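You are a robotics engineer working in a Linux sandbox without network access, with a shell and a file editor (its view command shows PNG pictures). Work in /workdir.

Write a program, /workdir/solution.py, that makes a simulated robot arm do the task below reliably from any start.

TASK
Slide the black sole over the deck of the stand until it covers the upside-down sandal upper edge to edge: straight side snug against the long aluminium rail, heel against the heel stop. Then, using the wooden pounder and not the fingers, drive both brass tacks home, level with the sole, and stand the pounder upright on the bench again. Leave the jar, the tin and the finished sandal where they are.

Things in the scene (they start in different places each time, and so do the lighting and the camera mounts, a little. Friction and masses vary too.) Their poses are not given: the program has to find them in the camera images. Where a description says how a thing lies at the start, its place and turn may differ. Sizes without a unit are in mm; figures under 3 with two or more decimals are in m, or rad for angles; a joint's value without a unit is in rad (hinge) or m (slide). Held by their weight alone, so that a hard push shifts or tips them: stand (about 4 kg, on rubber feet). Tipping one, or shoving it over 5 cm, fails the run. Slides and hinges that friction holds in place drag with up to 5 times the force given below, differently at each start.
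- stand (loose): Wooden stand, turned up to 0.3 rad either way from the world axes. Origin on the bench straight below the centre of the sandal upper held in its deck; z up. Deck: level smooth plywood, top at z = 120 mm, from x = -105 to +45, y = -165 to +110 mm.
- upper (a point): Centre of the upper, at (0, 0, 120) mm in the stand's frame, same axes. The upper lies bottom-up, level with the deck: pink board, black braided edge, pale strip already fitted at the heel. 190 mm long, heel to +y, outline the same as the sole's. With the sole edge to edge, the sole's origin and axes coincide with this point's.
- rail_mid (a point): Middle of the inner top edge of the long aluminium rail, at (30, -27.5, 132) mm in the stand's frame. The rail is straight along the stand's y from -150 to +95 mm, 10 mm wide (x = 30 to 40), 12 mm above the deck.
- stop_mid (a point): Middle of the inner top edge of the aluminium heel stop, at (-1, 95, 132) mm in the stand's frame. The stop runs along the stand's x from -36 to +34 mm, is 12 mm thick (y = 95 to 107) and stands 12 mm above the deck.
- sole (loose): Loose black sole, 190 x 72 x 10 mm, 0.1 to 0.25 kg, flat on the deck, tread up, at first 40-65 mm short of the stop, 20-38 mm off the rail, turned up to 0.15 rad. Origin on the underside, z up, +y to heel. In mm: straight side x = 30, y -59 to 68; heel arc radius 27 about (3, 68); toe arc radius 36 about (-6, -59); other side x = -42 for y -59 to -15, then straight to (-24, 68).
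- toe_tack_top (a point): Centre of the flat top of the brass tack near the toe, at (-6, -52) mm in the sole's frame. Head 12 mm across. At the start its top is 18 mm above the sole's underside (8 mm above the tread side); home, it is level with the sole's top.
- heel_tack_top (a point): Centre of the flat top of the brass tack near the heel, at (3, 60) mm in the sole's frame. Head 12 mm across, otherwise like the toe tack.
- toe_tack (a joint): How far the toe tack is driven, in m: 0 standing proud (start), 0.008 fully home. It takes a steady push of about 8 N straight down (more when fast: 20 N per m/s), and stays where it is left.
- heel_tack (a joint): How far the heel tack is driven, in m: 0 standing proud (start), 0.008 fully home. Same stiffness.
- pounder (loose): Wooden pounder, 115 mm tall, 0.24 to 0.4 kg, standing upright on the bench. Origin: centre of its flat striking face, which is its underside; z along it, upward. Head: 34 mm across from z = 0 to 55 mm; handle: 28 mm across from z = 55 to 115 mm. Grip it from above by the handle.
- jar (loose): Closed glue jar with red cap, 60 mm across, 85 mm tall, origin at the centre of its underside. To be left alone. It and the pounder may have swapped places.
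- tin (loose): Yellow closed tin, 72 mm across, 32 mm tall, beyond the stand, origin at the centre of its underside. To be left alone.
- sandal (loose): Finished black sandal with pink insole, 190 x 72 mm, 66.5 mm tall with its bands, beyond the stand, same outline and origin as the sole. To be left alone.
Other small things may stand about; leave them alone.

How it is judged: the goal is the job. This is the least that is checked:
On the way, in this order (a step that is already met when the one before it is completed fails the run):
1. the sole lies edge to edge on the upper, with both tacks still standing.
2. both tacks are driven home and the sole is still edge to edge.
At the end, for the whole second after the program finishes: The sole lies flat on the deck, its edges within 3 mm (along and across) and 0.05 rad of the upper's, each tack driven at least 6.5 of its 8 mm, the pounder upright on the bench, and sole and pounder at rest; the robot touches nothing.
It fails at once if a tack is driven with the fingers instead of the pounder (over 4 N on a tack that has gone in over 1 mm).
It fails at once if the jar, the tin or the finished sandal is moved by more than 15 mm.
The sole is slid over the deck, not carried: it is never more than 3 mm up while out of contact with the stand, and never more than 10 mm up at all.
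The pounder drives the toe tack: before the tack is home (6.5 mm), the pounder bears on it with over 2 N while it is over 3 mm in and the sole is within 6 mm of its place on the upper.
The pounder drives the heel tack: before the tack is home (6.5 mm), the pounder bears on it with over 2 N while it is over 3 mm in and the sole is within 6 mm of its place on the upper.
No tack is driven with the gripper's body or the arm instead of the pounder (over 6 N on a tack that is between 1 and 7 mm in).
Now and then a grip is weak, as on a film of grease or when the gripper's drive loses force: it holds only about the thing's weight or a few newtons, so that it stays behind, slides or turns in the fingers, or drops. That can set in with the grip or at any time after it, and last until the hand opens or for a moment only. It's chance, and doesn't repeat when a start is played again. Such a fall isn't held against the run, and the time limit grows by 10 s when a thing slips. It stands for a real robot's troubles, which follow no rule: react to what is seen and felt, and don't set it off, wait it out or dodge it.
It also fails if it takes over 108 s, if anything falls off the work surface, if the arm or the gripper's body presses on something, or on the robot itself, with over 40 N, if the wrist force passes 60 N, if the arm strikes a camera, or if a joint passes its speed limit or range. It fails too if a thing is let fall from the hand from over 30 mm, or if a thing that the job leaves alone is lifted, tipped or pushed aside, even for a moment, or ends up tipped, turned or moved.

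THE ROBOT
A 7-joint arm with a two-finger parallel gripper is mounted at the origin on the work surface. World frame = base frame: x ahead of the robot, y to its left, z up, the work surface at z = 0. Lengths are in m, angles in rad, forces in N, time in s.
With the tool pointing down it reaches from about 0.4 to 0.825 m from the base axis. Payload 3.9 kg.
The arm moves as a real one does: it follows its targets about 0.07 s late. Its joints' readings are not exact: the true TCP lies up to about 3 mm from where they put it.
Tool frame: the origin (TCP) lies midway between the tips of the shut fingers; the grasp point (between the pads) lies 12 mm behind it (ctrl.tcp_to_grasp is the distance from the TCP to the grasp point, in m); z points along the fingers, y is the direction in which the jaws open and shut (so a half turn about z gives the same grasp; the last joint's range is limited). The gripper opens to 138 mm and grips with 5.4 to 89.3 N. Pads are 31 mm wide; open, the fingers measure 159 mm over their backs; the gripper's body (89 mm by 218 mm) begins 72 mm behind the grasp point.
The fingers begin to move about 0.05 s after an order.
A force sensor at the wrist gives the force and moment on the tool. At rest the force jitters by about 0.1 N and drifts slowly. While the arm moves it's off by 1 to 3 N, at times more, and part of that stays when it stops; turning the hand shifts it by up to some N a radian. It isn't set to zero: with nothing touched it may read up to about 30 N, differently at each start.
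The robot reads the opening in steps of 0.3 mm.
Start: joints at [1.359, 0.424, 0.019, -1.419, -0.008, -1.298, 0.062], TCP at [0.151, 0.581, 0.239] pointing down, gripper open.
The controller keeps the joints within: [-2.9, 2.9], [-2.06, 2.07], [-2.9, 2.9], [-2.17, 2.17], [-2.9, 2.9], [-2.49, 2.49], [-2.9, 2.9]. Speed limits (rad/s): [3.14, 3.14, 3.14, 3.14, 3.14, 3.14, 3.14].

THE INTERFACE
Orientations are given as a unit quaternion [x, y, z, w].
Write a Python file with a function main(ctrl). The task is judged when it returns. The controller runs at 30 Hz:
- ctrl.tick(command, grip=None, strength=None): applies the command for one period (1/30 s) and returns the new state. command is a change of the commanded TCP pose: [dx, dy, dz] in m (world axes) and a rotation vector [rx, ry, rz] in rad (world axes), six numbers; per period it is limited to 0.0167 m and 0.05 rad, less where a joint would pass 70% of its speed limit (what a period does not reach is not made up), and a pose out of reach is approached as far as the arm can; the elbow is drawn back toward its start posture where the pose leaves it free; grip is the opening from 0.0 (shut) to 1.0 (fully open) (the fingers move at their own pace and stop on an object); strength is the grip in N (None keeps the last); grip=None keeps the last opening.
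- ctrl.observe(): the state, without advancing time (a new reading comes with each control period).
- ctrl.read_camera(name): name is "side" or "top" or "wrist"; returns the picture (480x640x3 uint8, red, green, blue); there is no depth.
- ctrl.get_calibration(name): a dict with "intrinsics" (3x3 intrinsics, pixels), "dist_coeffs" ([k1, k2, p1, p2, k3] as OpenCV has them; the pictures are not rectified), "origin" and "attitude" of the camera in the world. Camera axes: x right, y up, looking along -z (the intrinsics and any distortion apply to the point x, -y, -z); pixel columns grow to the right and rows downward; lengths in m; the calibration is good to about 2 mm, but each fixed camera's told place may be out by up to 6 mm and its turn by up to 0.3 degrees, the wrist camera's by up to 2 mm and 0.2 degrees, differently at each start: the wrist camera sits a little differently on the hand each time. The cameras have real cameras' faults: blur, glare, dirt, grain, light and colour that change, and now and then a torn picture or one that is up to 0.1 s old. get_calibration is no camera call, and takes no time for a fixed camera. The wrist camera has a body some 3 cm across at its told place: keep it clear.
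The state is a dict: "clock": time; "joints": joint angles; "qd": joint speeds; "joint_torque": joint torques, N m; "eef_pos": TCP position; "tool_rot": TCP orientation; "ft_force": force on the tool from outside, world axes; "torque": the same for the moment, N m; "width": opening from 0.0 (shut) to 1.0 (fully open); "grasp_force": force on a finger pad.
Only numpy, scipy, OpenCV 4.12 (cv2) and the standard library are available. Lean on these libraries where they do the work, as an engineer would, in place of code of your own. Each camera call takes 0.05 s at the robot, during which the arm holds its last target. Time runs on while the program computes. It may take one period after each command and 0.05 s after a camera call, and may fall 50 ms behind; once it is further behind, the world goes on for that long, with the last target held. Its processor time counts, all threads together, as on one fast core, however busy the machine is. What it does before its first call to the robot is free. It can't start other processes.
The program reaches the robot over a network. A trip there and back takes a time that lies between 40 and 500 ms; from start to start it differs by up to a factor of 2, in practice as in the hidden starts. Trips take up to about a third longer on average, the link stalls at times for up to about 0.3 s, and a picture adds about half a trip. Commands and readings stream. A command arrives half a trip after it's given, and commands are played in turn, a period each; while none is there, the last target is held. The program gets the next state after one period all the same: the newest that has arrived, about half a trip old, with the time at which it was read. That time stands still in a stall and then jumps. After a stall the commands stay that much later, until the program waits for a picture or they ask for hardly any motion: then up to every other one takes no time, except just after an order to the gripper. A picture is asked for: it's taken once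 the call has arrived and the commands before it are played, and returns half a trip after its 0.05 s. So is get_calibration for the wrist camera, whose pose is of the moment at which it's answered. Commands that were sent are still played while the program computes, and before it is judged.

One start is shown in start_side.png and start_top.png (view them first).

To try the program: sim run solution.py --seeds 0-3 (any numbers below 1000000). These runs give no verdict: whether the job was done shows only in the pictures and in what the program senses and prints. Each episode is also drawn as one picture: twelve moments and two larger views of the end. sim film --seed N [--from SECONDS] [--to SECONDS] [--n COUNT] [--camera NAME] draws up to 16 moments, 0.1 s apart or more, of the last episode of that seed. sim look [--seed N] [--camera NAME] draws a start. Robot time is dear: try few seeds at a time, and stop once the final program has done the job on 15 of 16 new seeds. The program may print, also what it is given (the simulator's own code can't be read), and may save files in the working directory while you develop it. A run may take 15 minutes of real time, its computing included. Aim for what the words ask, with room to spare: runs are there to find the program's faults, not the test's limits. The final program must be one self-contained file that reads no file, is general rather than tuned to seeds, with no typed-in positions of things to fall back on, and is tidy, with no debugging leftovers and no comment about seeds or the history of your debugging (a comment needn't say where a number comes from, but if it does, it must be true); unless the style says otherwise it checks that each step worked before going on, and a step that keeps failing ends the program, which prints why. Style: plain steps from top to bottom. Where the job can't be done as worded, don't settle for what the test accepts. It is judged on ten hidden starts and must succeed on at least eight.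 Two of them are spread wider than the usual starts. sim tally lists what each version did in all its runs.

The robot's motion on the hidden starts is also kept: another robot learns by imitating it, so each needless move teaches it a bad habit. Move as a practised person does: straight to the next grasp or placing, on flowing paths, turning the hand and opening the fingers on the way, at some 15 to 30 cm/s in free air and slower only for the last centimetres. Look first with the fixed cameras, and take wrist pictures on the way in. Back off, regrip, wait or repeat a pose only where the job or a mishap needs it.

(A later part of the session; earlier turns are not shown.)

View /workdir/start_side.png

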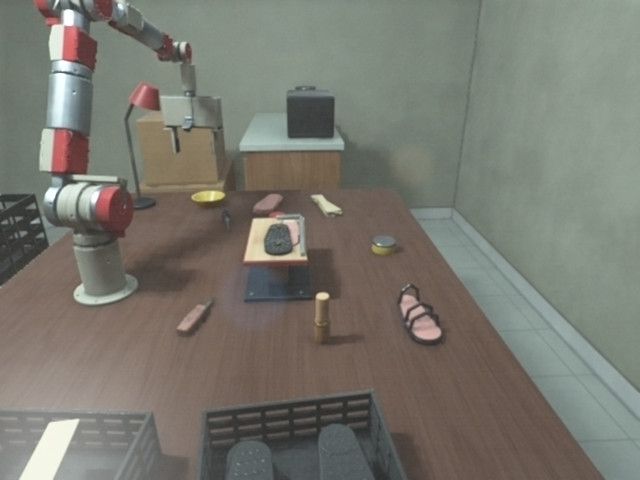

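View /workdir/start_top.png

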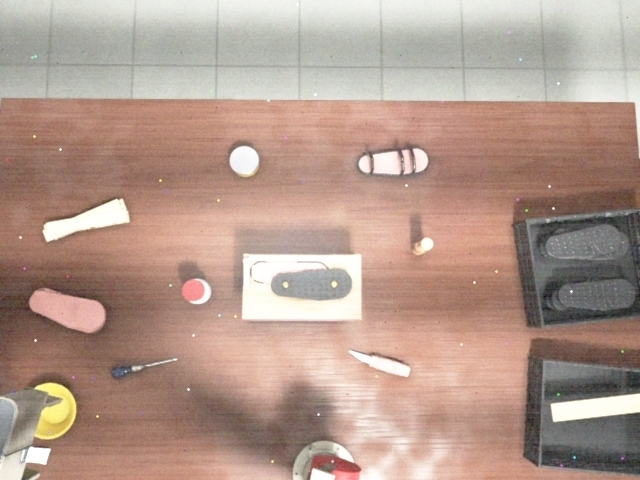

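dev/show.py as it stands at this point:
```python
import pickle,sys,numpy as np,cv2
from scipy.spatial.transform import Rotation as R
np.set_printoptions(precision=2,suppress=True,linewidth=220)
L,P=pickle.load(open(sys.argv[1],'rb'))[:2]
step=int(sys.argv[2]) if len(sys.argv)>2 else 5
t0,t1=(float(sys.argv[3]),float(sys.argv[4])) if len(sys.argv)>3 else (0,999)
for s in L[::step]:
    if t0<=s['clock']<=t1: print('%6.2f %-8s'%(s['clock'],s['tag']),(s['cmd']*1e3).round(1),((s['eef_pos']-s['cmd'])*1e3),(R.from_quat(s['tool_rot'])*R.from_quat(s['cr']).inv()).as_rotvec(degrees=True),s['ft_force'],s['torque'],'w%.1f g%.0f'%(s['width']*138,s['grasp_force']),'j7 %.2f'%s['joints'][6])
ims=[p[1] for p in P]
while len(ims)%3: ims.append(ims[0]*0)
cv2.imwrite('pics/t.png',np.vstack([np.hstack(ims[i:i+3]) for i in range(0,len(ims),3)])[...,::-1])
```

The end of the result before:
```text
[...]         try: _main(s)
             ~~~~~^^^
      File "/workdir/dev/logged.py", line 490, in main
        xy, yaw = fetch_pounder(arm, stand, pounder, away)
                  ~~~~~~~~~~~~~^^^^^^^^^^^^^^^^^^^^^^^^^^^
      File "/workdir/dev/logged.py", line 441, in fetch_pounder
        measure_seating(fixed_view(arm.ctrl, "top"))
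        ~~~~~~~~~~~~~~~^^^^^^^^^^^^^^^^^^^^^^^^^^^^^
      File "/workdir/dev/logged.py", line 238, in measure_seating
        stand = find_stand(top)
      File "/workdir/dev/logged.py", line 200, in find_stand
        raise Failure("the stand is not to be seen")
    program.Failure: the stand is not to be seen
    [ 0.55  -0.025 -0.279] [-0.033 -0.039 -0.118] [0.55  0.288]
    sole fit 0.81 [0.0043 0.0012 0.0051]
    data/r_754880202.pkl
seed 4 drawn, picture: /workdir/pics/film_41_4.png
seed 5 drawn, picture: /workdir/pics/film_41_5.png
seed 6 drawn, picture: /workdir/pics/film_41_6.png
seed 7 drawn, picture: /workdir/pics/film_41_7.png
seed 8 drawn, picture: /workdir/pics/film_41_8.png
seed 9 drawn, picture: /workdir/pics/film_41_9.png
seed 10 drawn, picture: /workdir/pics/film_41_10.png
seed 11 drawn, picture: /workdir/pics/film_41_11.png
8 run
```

```bash
cd /workdir; python3 dev/show.py data/r_770008056.pkl 5 4 19; echo; python3 dev/show.py data/r_739274953.pkl 4 5 9;  echo; python3 dev/show.py data/r_776406157.pkl 4 13 26
```

View /workdir/pics/t.png

View /workdir/pics/film_41_10.png

```text
  4.05 main     [498.9 -36.4 215. ] [-9.89 -2.48 -0.54] [-0.21  0.06 -1.19] [2.01 7.3  2.7 ] [-0.4  -0.06  0.18] w108.8 g0 j7 -1.34
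  4.54 turn_sole [498.9 -36.4 215. ] [-0.91  1.05 -1.4 ] [ 0.06  0.1  -0.08] [1.59 7.91 3.38] [-0.28 -0.05  0.19] w108.8 g0 j7 -1.34
  4.71 turn_sole [498.9 -36.4 213.5] [-0.81  0.32  0.06] [ 0.01  0.13 -0.13] [1.39 8.11 3.24] [-0.27 -0.04  0.18] w105.8 g0 j7 -1.34
  4.80 turn_sole [498.6 -36.1 201.5] [-0.08 -0.03 11.65] [-0.01  0.16 -0.17] [1.26 8.24 3.35] [-0.26 -0.05  0.18] w87.8 g0 j7 -1.34
  4.80 turn_sole [498.  -35.7 176.8] [ 0.47 -0.48 36.38] [-0.01  0.16 -0.22] [1.26 8.24 3.35] [-0.26 -0.05  0.18] w87.8 g0 j7 -1.34
  5.22 turn_sole [497.6 -35.4 155.1] [ 2.35 -1.06 52.63] [ 0.01 -0.19 -0.25] [1.62 8.16 4.33] [-0.27 -0.06  0.19] w81.8 g0 j7 -1.33
  5.38 turn_sole [497.5 -35.3 143.4] [ 0.97 -1.14 45.61] [-0.03 -0.29 -0.28] [2.29 8.64 2.92] [-0.28 -0.03  0.19] w81.8 g0 j7 -1.33
  5.53 turn_sole [497.5 -35.3 135.1] [ 0.24 -1.47 31.55] [-0.14 -0.23 -0.17] [1.64 8.66 2.6 ] [-0.28 -0.04  0.19] w81.8 g0 j7 -1.34
  5.68 turn_sole [497.5 -35.3 128. ] [ 0.02 -0.77 22.21] [-0.07 -0.17 -0.15] [1.7  8.1  2.92] [-0.27 -0.05  0.19] w81.8 g0 j7 -1.34
  5.88 turn_sole [497.5 -35.3 124.6] [-0.03 -0.44 13.86] [-0.03 -0.09 -0.13] [1.77 8.91 3.04] [-0.28 -0.05  0.19] w81.8 g0 j7 -1.34
  6.05 turn_sole [497.5 -35.3 124. ] [-0.26 -0.07  5.68] [ 0.03 -0.02 -0.13] [1.64 8.73 3.29] [-0.28 -0.06  0.2 ] w81.8 g0 j7 -1.34
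  6.20 turn_sole [497.5 -35.3 124. ] [-0.37  0.5   1.01] [ 0.12 -0.   -0.23] [1.16 7.91 2.98] [-0.28 -0.06  0.19] w81.8 g0 j7 -1.34
  6.38 turn_sole [497.5 -35.3 124. ] [-0.3   0.12 -0.66] [ 0.06  0.01 -0.2 ] [1.63 8.24 3.18] [-0.29 -0.07  0.2 ] w81.8 g0 j7 -1.33
  6.55 turn_sole [497.5 -35.3 124. ] [-0.38 -0.06 -1.44] [ 0.02  0.08 -0.16] [1.24 8.53 2.61] [-0.28 -0.07  0.2 ] w74.2 g0 j7 -1.33
  6.72 turn_sole [497.5 -35.3 124. ] [-0.09 -0.12 -1.5 ] [-0.03  0.13 -0.03] [0.72 8.65 9.07] [-0.27 -0.11  0.19] w72.0 g20 j7 -1.33
  6.87 turn_sole [496.6 -35.7 123.9] [ 0.8   0.29 -1.4 ] [-0.04  0.16  2.22] [ 0.47  8.63 10.59] [-0.28 -0.12  0.19] w72.0 g20 j7 -1.32
  7.04 turn_sole [494.6 -37.5 123.6] [ 2.75  2.11 -1.15] [-0.03  0.16  9.55] [ 0.68  8.71 10.67] [-0.29 -0.12  0.2 ] w72.0 g20 j7 -1.32
  7.22 turn_sole [492.9 -41.3 123.5] [ 4.73  5.85 -1.06] [-0.05  0.07 19.84] [ 2.04  7.68 10.32] [-0.32 -0.03  0.32] w72.0 g20 j7 -1.31
  7.38 turn_sole [490.5 -46.2 123.5] [ 6.17  9.52 -0.99] [-0.12  0.02 25.8 ] [2.27 8.28 9.52] [-0.24  0.02  0.25] w72.0 g20 j7 -1.22
  7.54 turn_sole [486.7 -51.8 123.5] [ 6.96 12.81 -0.64] [-0.03 -0.04 27.65] [0.92 8.51 2.01] [-0.24 -0.01  0.12] w72.0 g20 j7 -1.07
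  7.72 turn_sole [482.9 -58.2 123.5] [ 8.42 14.72 -0.48] [-0.03 -0.14 27.14] [1.49 7.88 2.26] [-0.27  0.01  0.07] w72.0 g20 j7 -0.89
  7.88 turn_sole [479.6 -65.2 123.5] [ 9.12 16.59 -0.05] [-0.05 -0.19 27.64] [1.45 8.12 2.1 ] [-0.28 -0.    0.01] w72.0 g20 j7 -0.72
  8.04 turn_sole [477.1 -72.6 123.5] [ 7.89 17.91  0.11] [-0.05 -0.21 27.57] [1.31 7.76 1.35] [-0.29  0.06 -0.05] w72.0 g20 j7 -0.55
  8.21 turn_sole [475.5 -80.1 123.5] [ 6.1  18.58  0.08] [-0.05 -0.21 27.48] [0.23 8.75 2.  ] [-0.28  0.07 -0.09] w72.0 g20 j7 -0.38
  8.38 turn_sole [474.7 -87.4 123.5] [ 3.91 18.53 -0.21] [-0.06 -0.21 27.4 ] [1.87 9.1  1.79] [-0.28  0.09 -0.14] w72.0 g20 j7 -0.21
  8.55 turn_sole [475.  -94.2 123.5] [-0.12 17.58 -1.01] [ 0.01 -0.05 27.22] [1.78 8.7  4.38] [-0.07  0.16 -0.11] w72.0 g20 j7 -0.04
  8.72 turn_sole [ 476.1 -100.3  123.5] [-5.44 19.77 -1.16] [ 0.3   0.29 27.52] [-0.28 11.7  13.49] [ 0.5   0.23 -0.1 ] w72.0 g20 j7 0.13
  8.88 turn_sole [ 477.6 -105.4  123.5] [-7.05 18.   -1.13] [ 0.34  0.28 27.51] [-0.96 11.09 13.32] [ 0.52  0.2  -0.12] w72.0 g20 j7 0.30
  9.04 turn_sole [ 478.2 -108.9  123.5] [-6.72 15.41 -1.1 ] [ 0.34  0.27 28.08] [ 0.06 11.22 13.31] [ 0.49  0.2  -0.13] w72.0 g20 j7 0.47
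  9.22 turn_sole [ 477.7 -110.8  123.5] [-4.51 11.37 -1.07] [ 0.33  0.26 27.45] [ 0.45 10.43 13.46] [ 0.42  0.14 -0.15] w72.0 g20 j7 0.65
  9.38 turn_sole [ 476.4 -111.1  123.5] [-1.97  7.55 -1.07] [ 0.3   0.23 25.79] [ 0.19  9.22 13.5 ] [ 0.34  0.05 -0.15] w72.0 g20 j7 0.83
  9.55 turn_sole [ 475.  -110.9  123.5] [-0.45  4.68 -1.05] [ 0.26  0.22 19.33] [ 0.39 10.44 13.06] [ 0.25 -0.04 -0.15] w72.0 g20 j7 1.01
  9.72 turn_sole [ 474.6 -110.8  123.5] [-0.88  3.57 -1.04] [0.22 0.22 9.61] [ 1.72  9.7  12.9 ] [ 0.19 -0.08 -0.13] w72.0 g20 j7 1.18
  9.88 turn_sole [ 474.5 -110.8  123.5] [-1.21  3.68 -1.01] [0.19 0.23 3.11] [1.15 9.41 9.77] [ 0.13 -0.02 -0.14] w72.0 g20 j7 1.30
 10.04 turn_sole [ 474.5 -110.8  123.5] [-1.    3.09 -1.02] [0.11 0.33 0.88] [-0.05 10.25 11.96] [ 0.28  0.14 -0.1 ] w72.0 g20 j7 1.34
 10.20 main     [ 474.5 -110.8  124.3] [-0.57  2.52 -2.89] [-0.    0.29  0.4 ] [1.67 8.23 2.49] [-0.05  0.13 -0.22] w76.6 g0 j7 1.36
 10.38 main     [ 474.5 -110.8  133.3] [ -0.5    1.1  -11.94] [-0.04  0.19  0.06] [2.06 8.35 3.19] [-0.03  0.14 -0.23] w83.9 g0 j7 1.38
 10.54 main     [ 473.9 -110.6  153.8] [  0.16   0.08 -31.32] [-0.02  0.09 -1.63] [1.87 8.11 2.84] [-0.04  0.14 -0.22] w83.9 g0 j7 1.40
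 10.72 main     [ 471.3 -109.9  171. ] [  2.72  -1.45 -43.62] [-0.08 -0.08 -8.04] [2.84 7.82 2.92] [-0.05  0.04 -0.23] w83.9 g0 j7 1.41
 10.88 main     [ 467.  -108.8  178.8] [  1.2   -1.5  -34.76] [  0.07   0.66 -17.89] [0.41 8.16 2.22] [-0.03  0.18 -0.22] w83.9 g0 j7 1.43
 11.04 main     [ 462.3 -107.6  184.3] [  9.98  -3.46 -19.12] [ -0.01  -0.2  -25.25] [1.18 8.03 2.67] [-0.04  0.13 -0.24] w83.9 g0 j7 1.38
 11.12 main     [ 457.6 -106.3  189.8] [ 12.81  -4.08 -18.  ] [  0.02  -0.18 -32.55] [2.4  8.11 3.89] [-0.05  0.18 -0.26] w83.9 g0 j7 1.33
 11.38 main     [ 452.8 -105.1  195.2] [15.72 -4.2  -9.63] [  0.02  -0.73 -26.93] [2.01 7.93 3.28] [-0.09  0.17 -0.28] w83.9 g0 j7 1.07
 11.53 main     [ 448.1 -103.9  200.7] [ 16.13  -4.35 -10.45] [  0.04  -0.69 -28.48] [2.26 9.73 2.32] [-0.1   0.21 -0.3 ] w83.9 g0 j7 0.92
 11.72 main     [ 443.4 -102.7  206.2] [15.67 -4.22 -9.76] [  0.04  -0.71 -27.31] [1.1  8.59 3.33] [-0.14  0.21 -0.29] w83.9 g0 j7 0.72
 11.88 main     [ 439.1 -101.5  211.2] [15.24 -4.14 -9.23] [  0.04  -0.72 -26.29] [1.73 8.41 3.1 ] [-0.17  0.21 -0.28] w83.9 g0 j7 0.53
 12.03 main     [ 436.5 -100.9  214.2] [13.55 -3.68 -7.26] [  0.02  -0.73 -22.2 ] [2.54 9.01 2.59] [-0.2   0.2  -0.25] w83.9 g0 j7 0.36
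 12.19 main     [ 435.9 -100.7  215. ] [ 9.74 -2.7  -2.81] [ -0.04  -0.73 -13.01] [2.74 7.47 3.7 ] [-0.23  0.19 -0.21] w83.9 g0 j7 0.18
 12.37 main     [ 435.8 -100.7  215. ] [ 5.73 -1.69  1.71] [-0.09 -0.7  -3.97] [2.39 8.81 3.77] [-0.25  0.2  -0.18] w83.9 g0 j7 0.03
 12.96 push_sole [ 435.8 -100.7  214.9] [-0.01 -0.27  0.61] [-0.01 -0.13 -0.07] [2.14 8.52 3.63] [-0.26  0.16 -0.17] w83.9 g0 j7 -0.03
 13.14 push_sole [ 433.9 -100.8  205.5] [ 1.68 -0.12  9.91] [-0.01 -0.1  -0.32] [2.   8.54 3.42] [-0.27  0.16 -0.17] w83.9 g0 j7 -0.03
 13.32 push_sole [ 427.9 -101.1  175.9] [ 7.23  0.16 38.88] [-0.   -0.08 -0.96] [2.09 8.12 3.88] [-0.28  0.15 -0.17] w103.0 g0 j7 -0.03
 13.47 push_sole [ 423.3 -101.4  149.4] [10.72  0.37 53.53] [-0.09 -0.33 -1.13] [2.89 7.74 4.45] [-0.26  0.15 -0.18] w108.5 g0 j7 -0.04
 13.66 push_sole [ 422.7 -101.4  135.9] [ 4.56 -0.13 33.38] [-0.21 -0.22 -0.34] [2.17 8.25 2.69] [-0.27  0.17 -0.17] w108.8 g0 j7 -0.06
 13.82 push_sole [ 423.6 -101.2  126.2] [-0.91 -0.22 19.81] [-0.15 -0.04  0.03] [1.41 7.67 2.03] [-0.26  0.18 -0.16] w108.8 g0 j7 -0.07
 13.99 push_sole [428.2 -99.8 124. ] [-5.45 -1.39  9.3 ] [-0.06 -0.05  0.  ] [1.15 8.85 3.36] [-0.27  0.14 -0.16] w108.8 g0 j7 -0.07
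 14.14 push_sole [435.8 -97.1 124. ] [-12.16  -4.05   1.27] [-0.03  0.02  0.06] [1.67 8.25 3.04] [-0.26  0.17 -0.17] w108.8 g0 j7 -0.07
 14.32 push_sole [447.5 -92.3 124. ] [-23.63  -8.51  -2.91] [0.04 0.47 0.21] [1.28 8.94 2.6 ] [-0.28  0.16 -0.19] w108.8 g0 j7 -0.07
 14.48 push_sole [459.6 -87.2 124. ] [-25.44 -12.99  -1.79] [0.01 0.21 0.17] [1.71 8.02 2.87] [-0.29  0.15 -0.17] w108.8 g0 j7 -0.05
 14.66 push_sole [467.2 -82.2 124. ] [-19.06 -11.46  -1.2 ] [ 0.03  0.16 -0.16] [1.52 8.66 2.59] [-0.28  0.18 -0.17] w108.8 g0 j7 -0.02
 14.82 push_sole [470.5 -77.2 124. ] [-9.45 -9.45 -0.84] [ 0.04  0.05 -0.24] [1.75 8.88 1.68] [-0.29  0.17 -0.18] w108.8 g0 j7 -0.00
 14.97 push_sole [473.6 -72.3 124. ] [-6.06 -8.99 -0.69] [ 0.07 -0.02 -0.29] [2.13 8.13 2.89] [-0.3   0.17 -0.19] w108.8 g0 j7 0.01
 15.14 push_sole [475.3 -69.6 124. ] [-4.75 -6.54 -0.61] [ 0.09 -0.   -0.37] [1.97 7.32 2.79] [-0.3   0.19 -0.18] w108.8 g0 j7 0.02
 15.32 push_sole [475.4 -69.4 124. ] [-3.38 -5.37 -0.53] [-0.15  0.15 -0.49] [-0.16  5.59  2.43] [-0.78  0.49 -0.2 ] w108.8 g2 j7 0.04
 15.47 push_sole [475.4 -69.4 124. ] [-2.14 -5.47 -0.2 ] [-0.25  0.08 -0.65] [0.36 5.55 2.39] [-0.8   0.47 -0.21] w108.8 g2 j7 0.04
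 15.66 fetch_pounde [475.4 -69.4 124. ] [-1.59 -5.51 -0.08] [-0.48  0.11 -0.3 ] [-0.25  2.76  2.27] [-1.38  0.6  -0.33] w108.8 g3 j7 0.04
 15.82 fetch_pounde [474.9 -69.9 124. ] [-1.11 -4.87 -0.09] [-0.48  0.12 -0.28] [-0.5   2.29  2.56] [-1.5   0.67 -0.34] w108.8 g3 j7 0.04
 15.99 fetch_pounde [471.6 -73.1 124.1] [ 2.25 -1.66 -0.18] [-0.48  0.12 -0.27] [-0.67  2.21  2.38] [-1.51  0.66 -0.35] w108.8 g3 j7 0.04
 16.14 fetch_pounde [466.9 -77.6 130. ] [ 6.96  2.64 -6.09] [-0.4   0.09 -0.13] [-0.08  3.67  2.54] [-1.21  0.55 -0.31] w108.8 g2 j7 0.04
 16.32 fetch_pounde [465.1 -78.9 153.2] [  5.74   4.76 -26.03] [ 0.24 -0.07 -0.16] [1.04 7.33 1.27] [-0.46  0.29 -0.25] w108.8 g1 j7 0.02
 16.49 fetch_pounde [465.4 -67.4 177.7] [ -3.31  -2.54 -32.8 ] [0.55 0.65 0.45] [-0.89  6.26  2.04] [-1.03  0.71 -0.34] w107.0 g2 j7 0.02
 16.66 fetch_pounde [466.5 -30.7 184.8] [ -8.42 -47.88 -11.98] [-0.73  0.8  -0.68] [-7.43 -9.55  9.84] [-4.25  2.04 -0.63] w69.0 g9 j7 0.05
 16.79 fetch_pounde [467.8  15.7 185. ] [-15.73 -83.18  -2.64] [-1.43  1.42 -1.84] [-15.61 -16.34  14.06] [-6.17  3.75 -0.86] w60.8 g14 j7 0.11
 16.98 fetch_pounde [469.2  62.4 185. ] [-11.75 -78.97  -0.67] [-1.09  1.18 -1.88] [-12.23  -8.49   9.8 ] [-3.9   3.2  -0.77] w60.2 g10 j7 0.22
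 17.12 fetch_pounde [470.6 109.  185. ] [-11.95 -77.58  -1.77] [-0.6   1.17 -1.26] [-12.9    0.02   8.66] [-2.24  2.93 -0.69] w60.2 g7 j7 0.31
 17.32 fetch_pounde [472.  155.7 185. ] [-18.81 -63.13  -3.25] [-0.12  1.93 -1.44] [-19.33   5.68   7.54] [-1.06  4.24 -0.91] w60.2 g9 j7 0.43
 17.49 fetch_pounde [473.4 202.3 185. ] [-12.16 -50.71  -1.28] [0.37 0.75 0.28] [0.51 7.55 2.48] [-0.29  0.62 -0.25] w59.9 g1 j7 0.52
 17.66 fetch_pounde [474.8 248.4 185. ] [ -6.61 -47.5    0.53] [ 0.66 -0.05  1.06] [-0.3   8.27  2.29] [-0.29  0.16 -0.17] w59.9 g0 j7 0.61
 17.82 fetch_pounde [475.7 281.5 185. ] [ -6.32 -40.93   0.53] [0.52 0.16 0.65] [2.71 7.99 4.94] [-0.3   0.12 -0.17] w59.9 g0 j7 0.69
 17.99 fetch_pounde [476.  289.9 185. ] [-6.99 -1.59  0.53] [ 0.89 -0.14  1.37] [ 3.78 10.29  3.98] [-0.11  0.09 -0.16] w59.9 g0 j7 0.76
 18.63 attempt  [476. 290. 185.] [ 1.66 -3.59 -0.52] [ 0.   -0.01 -0.52] [2.07 7.62 2.72] [-0.33  0.1  -0.18] w59.9 g0 j7 0.79

  5.05 push_sole [498.5 -69.8 194.7] [ 2.42 -0.24 18.34] [-0.02  0.18 -0.2 ] [ 1.16 -3.76 -0.56] [-0.08 -0.04 -0.05] w108.8 g0 j7 -0.19
  5.20 push_sole [495.4 -69.2 169.1] [ 8.73 -1.17 38.57] [-0.08 -0.53 -0.21] [ 2.86 -4.58  0.86] [-0.1  -0.16 -0.05] w108.8 g0 j7 -0.19
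  5.30 push_sole [493.4 -68.9 149. ] [ 5.77 -0.93 44.74] [-0.   -0.34 -0.27] [ 0.63 -5.31  0.15] [-0.07 -0.02 -0.05] w108.8 g0 j7 -0.19
  5.47 push_sole [493.  -68.8 137.9] [ 1.79 -0.69 24.19] [-0.08 -0.23 -0.09] [ 1.38 -3.42 -1.65] [-0.08 -0.03 -0.05] w108.8 g0 j7 -0.20
  5.60 push_sole [493.3 -68.7 129.1] [ 1.17 -0.58 19.72] [-0.07 -0.31 -0.07] [ 1.69 -4.01 -1.25] [-0.1  -0.04 -0.06] w108.8 g0 j7 -0.20
  5.74 push_sole [495.5 -67.9 124.5] [-1.06 -1.35 12.83] [-0.06 -0.31 -0.1 ] [ 0.96 -4.17  0.07] [-0.09 -0.04 -0.05] w108.8 g0 j7 -0.20
  5.87 push_sole [499.7 -66.3 124. ] [-5.89 -2.53  4.23] [-0.   -0.1  -0.05] [ 0.96 -4.07 -0.76] [-0.1  -0.02 -0.06] w108.8 g0 j7 -0.20
  6.00 push_sole [505.3 -62.4 124. ] [-9.66 -4.89 -0.45] [ 0.14 -0.01  0.25] [ 1.49 -4.13 -0.95] [-0.07 -0.05 -0.06] w108.8 g0 j7 -0.19
  6.13 push_sole [512.4 -55.4 124. ] [-15.02 -10.33  -3.04] [0.1  0.2  1.23] [ 0.72 -4.16 -1.27] [-0.09 -0.02 -0.05] w108.8 g0 j7 -0.18
  6.26 push_sole [519.8 -47.7 124. ] [-17.45 -14.19  -2.22] [0.09 0.39 1.75] [ 0.45 -4.02 -0.23] [-0.17  0.06 -0.05] w108.8 g0 j7 -0.16
  6.41 push_sole [527.2 -40.  124. ] [-14.84 -14.28  -1.43] [0.04 0.19 1.69] [ 1.32 -4.89 -1.59] [-0.14  0.01 -0.06] w108.8 g0 j7 -0.12
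  6.53 push_sole [534.1 -32.8 124. ] [-13.99 -13.93  -1.1 ] [0.04 0.13 1.72] [ 0.45 -4.49 -1.1 ] [-0.14  0.03 -0.06] w108.8 g0 j7 -0.08
  6.67 push_sole [538.2 -27.4 124. ] [-10.12 -11.32  -0.88] [0.02 0.07 0.99] [ 0.89 -4.22 -0.56] [-0.14  0.02 -0.06] w108.8 g0 j7 -0.04
  6.81 push_sole [540.5 -23.3 124. ] [-5.37 -7.81 -0.7 ] [0.02 0.02 0.06] [ 1.01 -4.79 -0.91] [-0.12 -0.01 -0.07] w108.8 g0 j7 -0.01
  6.93 push_sole [542.7 -19.2 124. ] [-4.99 -7.39 -0.71] [ 0.01  0.09 -0.24] [-0.28 -4.87 -1.18] [-0.19  0.21 -0.13] w108.8 g1 j7 0.01
  7.06 push_sole [544.6 -15.8 124. ] [-5.99 -7.71 -0.85] [-0.03  0.25 -0.34] [-3.04 -5.28  0.44] [-0.35  0.74 -0.24] w108.8 g2 j7 0.02
  7.21 push_sole [545.2 -14.7 124. ] [-5.86 -5.66 -1.02] [-0.14  0.47 -0.45] [-6.22 -7.12  1.59] [-0.79  1.5  -0.43] w108.8 g4 j7 0.04
  7.34 push_sole [545.3 -14.6 124. ] [-5.84 -5.61 -1.05] [-0.35  0.61 -0.5 ] [-7.19 -7.21  1.43] [-0.6   1.71 -0.3 ] w108.8 g5 j7 0.05
  7.45 fetch_pounde [545.2 -14.7 124. ] [-5.74 -5.52 -1.11] [-0.41  0.67 -0.52] [-7.91 -7.27  2.99] [-0.54  1.84 -0.26] w108.8 g5 j7 0.05
  7.61 fetch_pounde [543.9 -16.1 124. ] [-4.45 -4.17 -1.22] [-0.37  0.74 -0.55] [-9.61 -6.28  6.69] [-0.41  2.11 -0.15] w108.8 g6 j7 0.05
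  7.73 fetch_pounde [540.7 -19.6 124.3] [-1.17 -0.7  -1.66] [-0.36  0.8  -0.54] [-10.65  -5.45   9.91] [-0.26  2.4  -0.15] w108.8 g7 j7 0.05
  7.88 fetch_pounde [537.2 -23.3 130. ] [ 2.38  3.01 -7.3 ] [-0.27  0.83 -0.5 ] [-11.6   -4.78   8.  ] [-0.37  2.64 -0.21] w108.8 g7 j7 0.05
  8.00 fetch_pounde [535.6 -24.9 147.4] [  3.76   4.53 -24.44] [-0.15  0.65 -0.41] [-4.8  -6.19  0.48] [-0.66  1.24 -0.41] w108.8 g3 j7 0.06
  8.13 fetch_pounde [533.9 -20.9 169.7] [  5.01  -0.43 -40.3 ] [ 0.03  0.23 -0.04] [-0.21 -2.51 -2.12] [ 0.01  0.14 -0.09] w108.8 g0 j7 0.05
  8.27 fetch_pounde [527.2  -2.6 182.4] [  9.37 -21.3  -33.92] [-0.08  0.    0.09] [ 1.61 -5.58 -0.82] [-0.19 -0.02 -0.06] w104.2 g0 j7 0.05
  8.41 fetch_pounde [515.6  29.2 185. ] [ 19.29 -47.77 -13.46] [-0.15 -0.29 -0.16] [ 1.29 -4.97  0.15] [-0.25 -0.12 -0.06] w70.5 g0 j7 0.07
  8.54 fetch_pounde [502.8  64.2 185. ] [ 25.36 -59.39  -0.44] [-0.06 -0.39 -0.21] [ 0.13 -4.17  0.09] [-0.17 -0.05 -0.05] w60.8 g0 j7 0.12
  8.68 fetch_pounde [490.   99.3 185. ] [ 26.76 -59.44   1.7 ] [ 0.06 -0.44 -0.12] [ 1.31 -3.87 -0.82] [-0.08 -0.01 -0.05] w60.2 g0 j7 0.20
  8.80 fetch_pounde [477.1 134.4 185. ] [ 25.98 -61.06   1.69] [ 0.06 -0.19 -0.06] [ 0.94 -5.04 -0.48] [-0.08 -0.05 -0.06] w59.9 g0 j7 0.27
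  8.94 fetch_pounde [464.3 169.4 185. ] [ 25.23 -58.4    1.8 ] [ 0.09 -0.22 -0.04] [ 0.67 -4.43 -0.27] [-0.1  -0.04 -0.06] w59.9 g0 j7 0.35

 13.03 fetch_pounde [ 343.2 -371.9   66. ] [ 0.48 -0.11  0.16] [ 0.02 -0.14 -0.22] [0.17 1.41 2.11] [ 0.04  0.05 -0.01] w47.1 g0 j7 -1.09
 13.17 fetch_pounde [ 343.2 -371.9   66. ] [ 0.22 -0.02 -0.17] [ 0.04 -0.06 -0.19] [0.13 1.63 4.87] [ 0.11 -0.   -0.02] w27.0 g80 j7 -1.09
 13.27 main     [ 343.2 -371.9   66.6] [ 0.26  0.02 -0.79] [ 0.03 -0.01 -0.17] [-0.07  1.66  7.13] [ 0.07  0.03 -0.02] w27.0 g80 j7 -1.08
 13.46 main     [ 343.2 -371.9   74.3] [ 0.29  0.01 -8.49] [ 0.05  0.06 -0.16] [-0.29  1.82 12.47] [ 0.09 -0.03 -0.02] w27.0 g80 j7 -1.08
 13.57 main     [ 343.2 -371.9   96.9] [  0.35  -0.02 -31.12] [ 0.06  0.1  -0.16] [-0.3   1.71 14.22] [ 0.11 -0.04 -0.02] w27.0 g80 j7 -1.08
 13.67 main     [ 343.2 -371.9  131.4] [  0.37   0.01 -65.55] [ 0.04  0.11 -0.16] [0.07 1.31 8.07] [ 0.06 -0.03 -0.01] w27.0 g80 j7 -1.08
 13.85 main     [ 343.2 -371.9  168.7] [ -7.68   7.79 -87.48] [ 1.09  1.07 -0.28] [-1.55  2.23 -1.86] [ 0.14  0.18 -0.01] w27.0 g73 j7 -1.07
 13.95 main     [ 343.6 -371.1  205.1] [  -6.44    4.15 -100.45] [ 0.76  0.76 -0.34] [-0.49  1.57 -1.56] [ 0.03  0.06 -0.  ] w27.0 g71 j7 -1.06
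 14.12 main     [ 348.  -363.3  233.4] [ -9.78  -5.45 -82.46] [ 0.57  0.58 -0.38] [-0.94  2.29 -0.47] [ 0.03  0.06 -0.01] w27.0 g71 j7 -1.05
 14.20 main     [ 359.7 -342.3  246.7] [-20.84 -26.45 -72.42] [ 0.55  0.54 -0.34] [-0.53  0.87  0.55] [ 0.02  0.02 -0.  ] w27.0 g71 j7 -1.04
 14.39 main     [ 376.8 -311.7  249. ] [-36.57 -54.57 -27.84] [ 0.43  0.45 -0.83] [1.06 0.86 1.26] [-0.03  0.02  0.  ] w27.0 g71 j7 -1.02
 14.48 main     [ 395.  -279.1  249. ] [-53.79 -80.62 -14.32] [ 0.22  0.61 -1.53] [-1.24 -0.17  0.76] [-0.14  0.17  0.  ] w27.0 g71 j7 -0.99
 14.62 main     [ 413.2 -246.5  249. ] [-56.49 -88.1   -4.37] [ 0.26  0.63 -1.64] [-0.84  0.88  0.53] [ 0.04  0.21 -0.01] w27.0 g71 j7 -0.92
 14.75 main     [ 431.5 -213.9  249. ] [-47.79 -85.31  -3.25] [ 0.15  0.13 -0.71] [ 1.63  0.97 -2.72] [-0.07 -0.17 -0.01] w27.0 g71 j7 -0.84
 14.93 main     [ 449.7 -181.3  249. ] [-41.9  -72.18  -3.23] [ 0.26  0.39 -0.31] [-0.27  0.27 -0.22] [-0.    0.06 -0.01] w27.0 g71 j7 -0.73
 15.04 main     [ 467.9 -148.7  249. ] [-44.82 -78.22  -3.21] [ 0.21  0.35 -0.54] [-0.82  0.78  0.67] [ 0.02  0.05 -0.  ] w27.0 g71 j7 -0.66
 15.16 main     [ 485.9 -116.5  249. ] [-46.6  -82.75  -3.46] [ 0.14  0.24 -0.6 ] [ 1.29  0.91 -2.06] [-0.04 -0.1  -0.01] w27.0 g71 j7 -0.59
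 15.30 main     [501.1 -89.4 249. ] [-45.31 -74.23  -3.82] [ 0.14  0.29 -0.58] [-0.27  2.12 -1.7 ] [0.03 0.07 0.  ] w27.0 g71 j7 -0.50
 15.45 main     [509.2 -74.8 249. ] [-34.8  -52.18  -3.68] [ 0.15  0.48 -0.55] [-1.18  1.77  0.54] [ 0.05  0.05 -0.  ] w27.0 g71 j7 -0.42
 15.55 main     [511.1 -71.3 249. ] [-22.42 -32.24  -3.67] [ 0.09  0.26 -0.37] [1.22 2.46 0.33] [ 0.03 -0.09 -0.01] w27.0 g71 j7 -0.36
 15.70 main     [511.2 -71.2 249. ] [-8.82 -6.46 -3.62] [ 0.17  0.26 -0.08] [ 0.9   1.5  -0.42] [ 0.14  0.01 -0.01] w27.0 g71 j7 -0.31
 16.24 main     [511.2 -71.2 249. ] [-0.62 -0.78 -0.64] [-0.11  0.03 -0.15] [-0.13  0.77 -0.44] [ 0.04  0.05 -0.  ] w27.0 g71 j7 -0.30
 16.38 main     [511.2 -71.2 247.2] [-0.46 -0.7   1.31] [-0.08  0.01 -0.15] [-0.32  1.04 -0.25] [ 0.03  0.05 -0.01] w27.0 g71 j7 -0.30
 16.48 main     [511.2 -71.2 236.7] [-0.42 -0.43 11.72] [-0.04  0.01 -0.15] [-0.13  1.11 -0.43] [ 0.04  0.05 -0.01] w27.0 g71 j7 -0.30
 16.63 main     [511.2 -71.2 221.3] [-0.55 -0.34 26.1 ] [-0.02  0.11 -0.16] [-0.61  1.23 -0.08] [ 0.05  0.08 -0.01] w27.0 g71 j7 -0.30
 16.75 main     [511.2 -71.2 210.8] [ 3.47 -0.61 29.69] [-0.04 -0.45 -0.17] [ 0.17  0.98 -0.82] [ 0.03  0.05 -0.01] w27.0 g71 j7 -0.30
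 16.91 main     [511.2 -71.2 209. ] [ 1.69 -0.16 14.24] [-0.   -0.22 -0.15] [-0.25  1.52 -1.2 ] [ 0.05  0.09 -0.  ] w27.0 g71 j7 -0.30
 17.03 drive_tack [511.2 -71.2 209. ] [ 0.   -0.13  2.57] [ 0.01  0.02 -0.16] [-0.34  1.07 -1.02] [ 0.04  0.07 -0.01] w27.0 g71 j7 -0.30
 17.18 drive_tack [511.2 -71.2 206.6] [ 0.05 -0.22  2.16] [-0.   -0.02 -0.16] [ 0.2   1.52 -0.14] [ 0.03  0.05 -0.01] w27.0 g71 j7 -0.30
 17.28 drive_tack [511.2 -71.2 204.5] [-0.06 -0.23  4.33] [-0.   -0.04 -0.16] [ 0.1   1.44 -0.38] [ 0.04  0.06 -0.01] w27.0 g71 j7 -0.30
 17.44 drive_tack [511.2 -71.2 203.6] [ 0.21 -0.25  2.88] [-0.   -0.1  -0.16] [ 0.06  1.08 -0.45] [ 0.04  0.04 -0.01] w27.0 g71 j7 -0.30
 17.57 drive_tack [511.2 -71.2 201.2] [-0.13 -0.21  2.96] [ 0.   -0.04 -0.16] [-0.3   1.11 -0.5 ] [ 0.04  0.05 -0.01] w27.0 g71 j7 -0.30
 17.60 drive_tack [511.2 -71.2 199.8] [-0.09 -0.23  4.36] [-0.   -0.04 -0.16] [-0.36  1.06  0.29] [ 0.04  0.06 -0.01] w27.0 g71 j7 -0.30
 17.82 drive_tack [511.2 -71.2 199.5] [-0.28 -0.29  3.9 ] [-0.03 -0.02 -0.14] [-0.39  1.86  8.27] [ 0.13  0.08 -0.01] w27.0 g71 j7 -0.31
 17.92 drive_tack [511.2 -71.2 198.3] [-0.51 -0.34  4.17] [-0.03 -0.   -0.15] [-0.37  1.01  8.96] [ 0.11  0.09 -0.01] w27.0 g71 j7 -0.31
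 18.09 drive_tack [511.2 -71.2 196.3] [-0.67 -0.41  3.75] [-0.02  0.04 -0.17] [-0.08  1.39  8.67] [ 0.07  0.09 -0.01] w27.0 g71 j7 -0.31
 18.23 drive_tack [511.2 -71.2 195. ] [-0.42 -0.35  3.98] [-0.01 -0.   -0.17] [-0.17  0.98  8.87] [ 0.06  0.08 -0.  ] w27.0 g71 j7 -0.31
 18.36 drive_tack [511.2 -71.2 193.5] [-0.43 -0.34  4.16] [-0.01  0.   -0.17] [-0.37  1.26  8.91] [ 0.05  0.09 -0.01] w27.0 g71 j7 -0.31
 18.49 drive_tack [511.2 -71.2 192. ] [-0.4  -0.34  3.58] [-0.01  0.01 -0.17] [-0.44  1.07 10.45] [ 0.06  0.12 -0.  ] w27.0 g80 j7 -0.31
 18.64 drive_tack [511.2 -71.2 190.9] [-0.35 -0.31  3.77] [-0.01 -0.01 -0.16] [-0.56  1.59 11.75] [ 0.1   0.23 -0.  ] w27.0 g80 j7 -0.31
 18.77 drive_tack [511.2 -71.2 189.4] [-0.35 -0.3   4.15] [-0.01 -0.01 -0.16] [-0.79  1.26 11.73] [ 0.1   0.23 -0.01] w27.0 g80 j7 -0.31
 18.85 drive_tack [511.2 -71.2 188.3] [-0.35 -0.32  4.22] [-0.01 -0.02 -0.16] [-0.93  1.52 12.28] [ 0.1   0.26 -0.  ] w27.0 g80 j7 -0.31
 19.04 drive_tack [511.2 -71.2 186.7] [-0.37 -0.32  3.76] [-0.01 -0.01 -0.16] [-1.05  1.14 12.04] [ 0.1   0.23 -0.01] w27.0 g80 j7 -0.31
 19.16 drive_tack [511.2 -71.2 185.2] [-0.37 -0.32  4.18] [-0.01 -0.01 -0.16] [-1.12  1.14 11.79] [ 0.1   0.23 -0.01] w27.0 g80 j7 -0.31
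 19.25 drive_tack [511.2 -71.2 184.2] [-0.38 -0.33  4.3 ] [-0.01 -0.01 -0.16] [-0.89  1.55 11.56] [ 0.08  0.21 -0.01] w27.0 g80 j7 -0.31
 19.43 drive_tack [511.2 -71.2 183. ] [-0.26 -0.34  4.42] [-0.02 -0.03 -0.16] [-2.1   1.95 19.71] [ 0.29  0.64 -0.01] w27.0 g80 j7 -0.32
 19.57 drive_tack [511.2 -71.2 182.4] [-0.18 -0.34  4.95] [-0.03 -0.06 -0.15] [-3.11  2.45 22.9 ] [ 0.38  0.9  -0.02] w27.0 g80 j7 -0.32
 19.71 main     [511.2 -71.2 182.8] [-0.1  -0.28  4.55] [-0.03 -0.09 -0.14] [-3.39  2.94 26.98] [ 0.46  1.1  -0.02] w27.0 g80 j7 -0.32
 19.83 main     [511.2 -71.2 187.2] [ 0.05 -0.29  0.09] [-0.04 -0.13 -0.13] [-4.63  3.39 31.93] [ 0.6   1.36 -0.01] w27.0 g80 j7 -0.32
 19.97 main     [511.2 -71.1 198.7] [  0.09  -0.44 -11.46] [-0.04 -0.15 -0.13] [-4.84  3.36 32.79] [ 0.63  1.4  -0.02] w27.0 g80 j7 -0.32
 20.10 main     [510.8 -67.1 211.7] [  0.43  -4.44 -24.4 ] [-0.05 -0.16 -0.13] [-4.39  3.33 31.9 ] [ 0.6   1.31 -0.02] w27.0 g80 j7 -0.32
 20.23 main     [509.5 -52.7 218. ] [  1.52 -18.82 -30.62] [-0.04 -0.04 -0.14] [ 0.11  1.53 15.48] [ 0.13  0.07 -0.01] w27.0 g80 j7 -0.32
 20.35 main     [507.5 -30.2 219. ] [ -2.8  -40.23 -28.71] [ 0.15  1.11 -0.19] [-0.25  0.48 -3.63] [ 0.05  0.09 -0.01] w27.0 g80 j7 -0.32
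 20.50 main     [505.4  -6.3 219. ] [  3.36 -64.5  -10.83] [-0.01  0.18 -1.01] [ 1.92 -0.16 -0.46] [-0.2  -0.42  0.  ] w27.0 g80 j7 -0.30
 20.52 main     [503.3  16.9 218.8] [  5.65 -87.08  -8.19] [-0.08  0.05 -1.19] [ 1.23 -0.81  0.53] [-0.22 -0.21  0.  ] w27.0 g80 j7 -0.30
 20.77 main     [501.8  34.  216.9] [  9.73 -56.22   3.79] [ 0.2  -0.55 -0.46] [1.83 4.46 1.15] [ 0.41 -0.2   0.01] w27.0 g80 j7 -0.22
 20.88 main     [501.2  40.2 212.8] [  5.7  -43.98   7.48] [0.31 0.04 0.6 ] [-0.74  4.06  0.1 ] [0.31 0.15 0.  ] w27.0 g80 j7 -0.20
 21.03 main     [501.2  40.7 209.7] [  2.39 -42.57  11.27] [-0.69  0.06 -1.16] [-2.08 -2.16  1.07] [-0.31  0.18  0.  ] w27.0 g80 j7 -0.15
 21.18 main     [501.2  40.7 209. ] [ 2.88 -5.57  9.07] [ 0.07 -0.27  0.16] [ 1.41 -0.23 -0.97] [-0.18  0.01  0.01] w27.0 g80 j7 -0.10
 21.30 drive_tack [501.2  40.7 209. ] [1.22 1.88 6.21] [ 0.16 -0.25  0.32] [-0.62  2.87 -0.54] [ 0.25  0.1  -0.02] w27.0 g80 j7 -0.09
 21.43 drive_tack [501.2  40.7 208.7] [-0.8   0.96  3.93] [ 0.09 -0.1   0.05] [-0.67  1.41 -0.69] [ 0.06  0.1  -0.01] w27.0 g80 j7 -0.09
 21.57 drive_tack [501.2  40.7 207.1] [-0.07  0.03  3.97] [ 0.02 -0.23 -0.06] [-0.15  1.   -0.61] [ 0.03  0.06 -0.01] w27.0 g80 j7 -0.09
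 21.71 drive_tack [501.2  40.7 205.8] [-0.15 -0.63  4.1 ] [-0.05 -0.14 -0.13] [-0.77  1.06 -0.46] [ 0.05  0.05 -0.01] w27.0 g80 j7 -0.09
 21.83 drive_tack [501.2  40.7 204.9] [-0.29 -0.64  4.19] [-0.06 -0.06 -0.19] [-0.5   1.14 -0.36] [ 0.03  0.09 -0.01] w27.0 g80 j7 -0.09
 21.98 drive_tack [501.2  40.7 203.5] [ 0.53 -0.2   3.71] [-0.01 -0.16 -0.16] [-0.22  0.99 -0.36] [0.04 0.04 0.  ] w27.0 g80 j7 -0.09
 22.10 drive_tack [501.2  40.7 201.5] [ 0.22 -0.14  4.03] [ 0.   -0.1  -0.16] [-0.77  1.04 -0.28] [ 0.04  0.07 -0.  ] w27.0 g80 j7 -0.09
 22.23 drive_tack [501.2  40.7 200.4] [-0.03 -0.15  4.2 ] [ 0.   -0.06 -0.16] [-0.58  1.1  -0.18] [ 0.04  0.06 -0.01] w27.0 g80 j7 -0.09
 22.35 drive_tack [501.2  40.7 199.6] [-0.1  -0.15  4.06] [ 0.   -0.05 -0.16] [-0.08  0.96  0.  ] [ 0.04  0.06 -0.01] w27.0 g80 j7 -0.09
 22.50 drive_tack [501.2  40.7 197.5] [-0.31 -0.17  3.76] [ 0.   -0.01 -0.16] [ 0.11  1.36 -0.75] [ 0.04  0.06 -0.01] w27.0 g80 j7 -0.09
 22.62 drive_tack [501.2  40.7 195.9] [-0.31 -0.18  4.21] [ 0.   -0.01 -0.16] [-0.01  1.38 -0.17] [ 0.04  0.05 -0.01] w27.0 g80 j7 -0.09
 22.76 drive_tack [501.2  40.7 195.2] [-0.31 -0.18  4.16] [ 0.   -0.01 -0.16] [-0.    0.88 -0.3 ] [ 0.04  0.06 -0.01] w27.0 g80 j7 -0.09
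 22.90 drive_tack [501.2  40.7 193.9] [-0.23 -0.22  3.72] [ 0.   -0.03 -0.16] [ 0.08  0.92 -0.19] [ 0.04  0.05 -0.  ] w27.0 g80 j7 -0.09
 23.02 drive_tack [501.2  40.7 191.9] [-0.43 -0.2   3.84] [ 0.    0.01 -0.16] [-0.27  1.24 -0.52] [ 0.04  0.06 -0.01] w27.0 g80 j7 -0.10
 23.12 drive_tack [501.2  40.7 191.2] [-0.32 -0.21  4.34] [-0.   -0.   -0.16] [-0.37  1.46  2.99] [ 0.09  0.12 -0.01] w27.0 g80 j7 -0.10
 23.31 drive_tack [501.2  40.7 191.1] [-0.27 -0.15  4.31] [-0.03 -0.03 -0.12] [-1.17  1.51 11.54] [ 0.09  0.39 -0.01] w27.0 g80 j7 -0.10
 23.40 drive_tack [501.2  40.7 190. ] [-0.25 -0.07  4.36] [-0.05 -0.05 -0.08] [-1.2   1.2  12.06] [-0.02  0.42 -0.01] w27.0 g80 j7 -0.10
 23.56 drive_tack [501.2  40.7 188.5] [-0.28 -0.09  4.24] [-0.05 -0.04 -0.1 ] [-1.31  1.16 11.59] [ 0.02  0.39 -0.01] w27.0 g80 j7 -0.10
 23.68 drive_tack [501.2  40.7 188.4] [-0.28 -0.1   4.33] [-0.05 -0.05 -0.1 ] [-1.35  1.12 11.63] [ 0.02  0.39 -0.01] w27.0 g80 j7 -0.10
 23.83 drive_tack [501.2  40.7 188.1] [-0.22 -0.08  4.08] [-0.04 -0.05 -0.1 ] [-1.24  0.79 11.73] [ 0.03  0.51 -0.01] w27.0 g80 j7 -0.10
 23.95 drive_tack [501.2  40.7 186.8] [-0.27 -0.09  4.17] [-0.04 -0.05 -0.1 ] [-1.54  0.85 12.45] [ 0.03  0.47 -0.01] w27.0 g80 j7 -0.10
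 24.09 drive_tack [501.2  40.7 185.6] [-0.26 -0.09  4.36] [-0.05 -0.04 -0.09] [-1.23  1.02 11.63] [ 0.02  0.41 -0.02] w27.0 g80 j7 -0.10
 24.22 drive_tack [501.2  40.7 185.6] [-0.27 -0.11  4.3 ] [-0.05 -0.04 -0.1 ] [-1.3   0.86 11.84] [ 0.02  0.43 -0.01] w27.0 g80 j7 -0.10
 24.32 drive_tack [501.2  40.7 185.3] [-0.24 -0.09  4.09] [-0.04 -0.04 -0.1 ] [-1.55  0.78 12.31] [ 0.03  0.5  -0.01] w27.0 g80 j7 -0.10
 24.50 drive_tack [501.2  40.7 183.3] [-0.26 -0.08  4.1 ] [-0.04 -0.04 -0.09] [-1.46  1.27 12.18] [ 0.04  0.4  -0.01] w27.0 g80 j7 -0.10
 24.61 drive_tack [501.2  40.7 183.1] [-0.22 -0.1   4.37] [-0.04 -0.05 -0.1 ] [-1.29  1.28 13.15] [ 0.05  0.5  -0.  ] w27.0 g80 j7 -0.10
 24.77 main     [501.2  40.7 183.2] [-0.22 -0.07  4.23] [-0.04 -0.06 -0.09] [-1.84  1.07 14.71] [ 0.07  0.6  -0.01] w27.0 g80 j7 -0.10
 24.89 main     [501.2  40.7 186.7] [-0.11 -0.04  0.6 ] [-0.07 -0.09 -0.08] [-3.04  0.99 22.16] [ 0.08  1.05 -0.02] w27.0 g80 j7 -0.10
 25.02 main     [501.2  40.7 200.1] [ -0.08   0.01 -12.76] [-0.09 -0.11 -0.07] [-3.42  1.36 24.43] [ 0.08  1.2  -0.01] w27.0 g80 j7 -0.10
 25.15 main     [500.6  39.2 222.1] [  0.45   1.49 -34.78] [-0.1  -0.11 -0.07] [-3.43  1.04 23.93] [ 0.03  1.16 -0.02] w27.0 g80 j7 -0.10
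 25.29 main     [496.5  28.6 240.5] [  4.46  12.12 -53.17] [-0.1  -0.11 -0.08] [-2.12  0.9  22.64] [ 0.04  0.82 -0.01] w27.0 g80 j7 -0.10
 25.43 main     [487.    3.6 248. ] [ 11.01  36.82 -59.28] [-0.08  0.53 -0.19] [ 0.81  1.43 -3.81] [ 0.1   0.03 -0.01] w27.0 g80 j7 -0.10
 25.57 main     [474.1 -30.  249. ] [ 20.17  69.   -40.91] [-0.13  1.18 -0.24] [ 0.06  0.54 -0.64] [ 0.04  0.06 -0.01] w27.0 g80 j7 -0.10
 25.68 main     [460.7 -64.9 249. ] [ 35.41 102.86 -23.42] [-0.02  0.53  0.26] [1.96 1.45 1.67] [ 0.09 -0.17 -0.01] w27.0 g80 j7 -0.11
 25.84 main     [447.4 -99.8 249. ] [ 40.37 110.81  -6.12] [-0.05  0.35  0.32] [-0.17  1.01  0.48] [ 0.04  0.09 -0.01] w27.0 g80 j7 -0.17
 25.95 main     [ 434.  -134.6  249. ] [ 47.31 119.    -1.58] [-0.03 -0.13  0.26] [0.87 1.32 1.13] [ 0.09 -0.07 -0.  ] w27.0 g80 j7 -0.23
```

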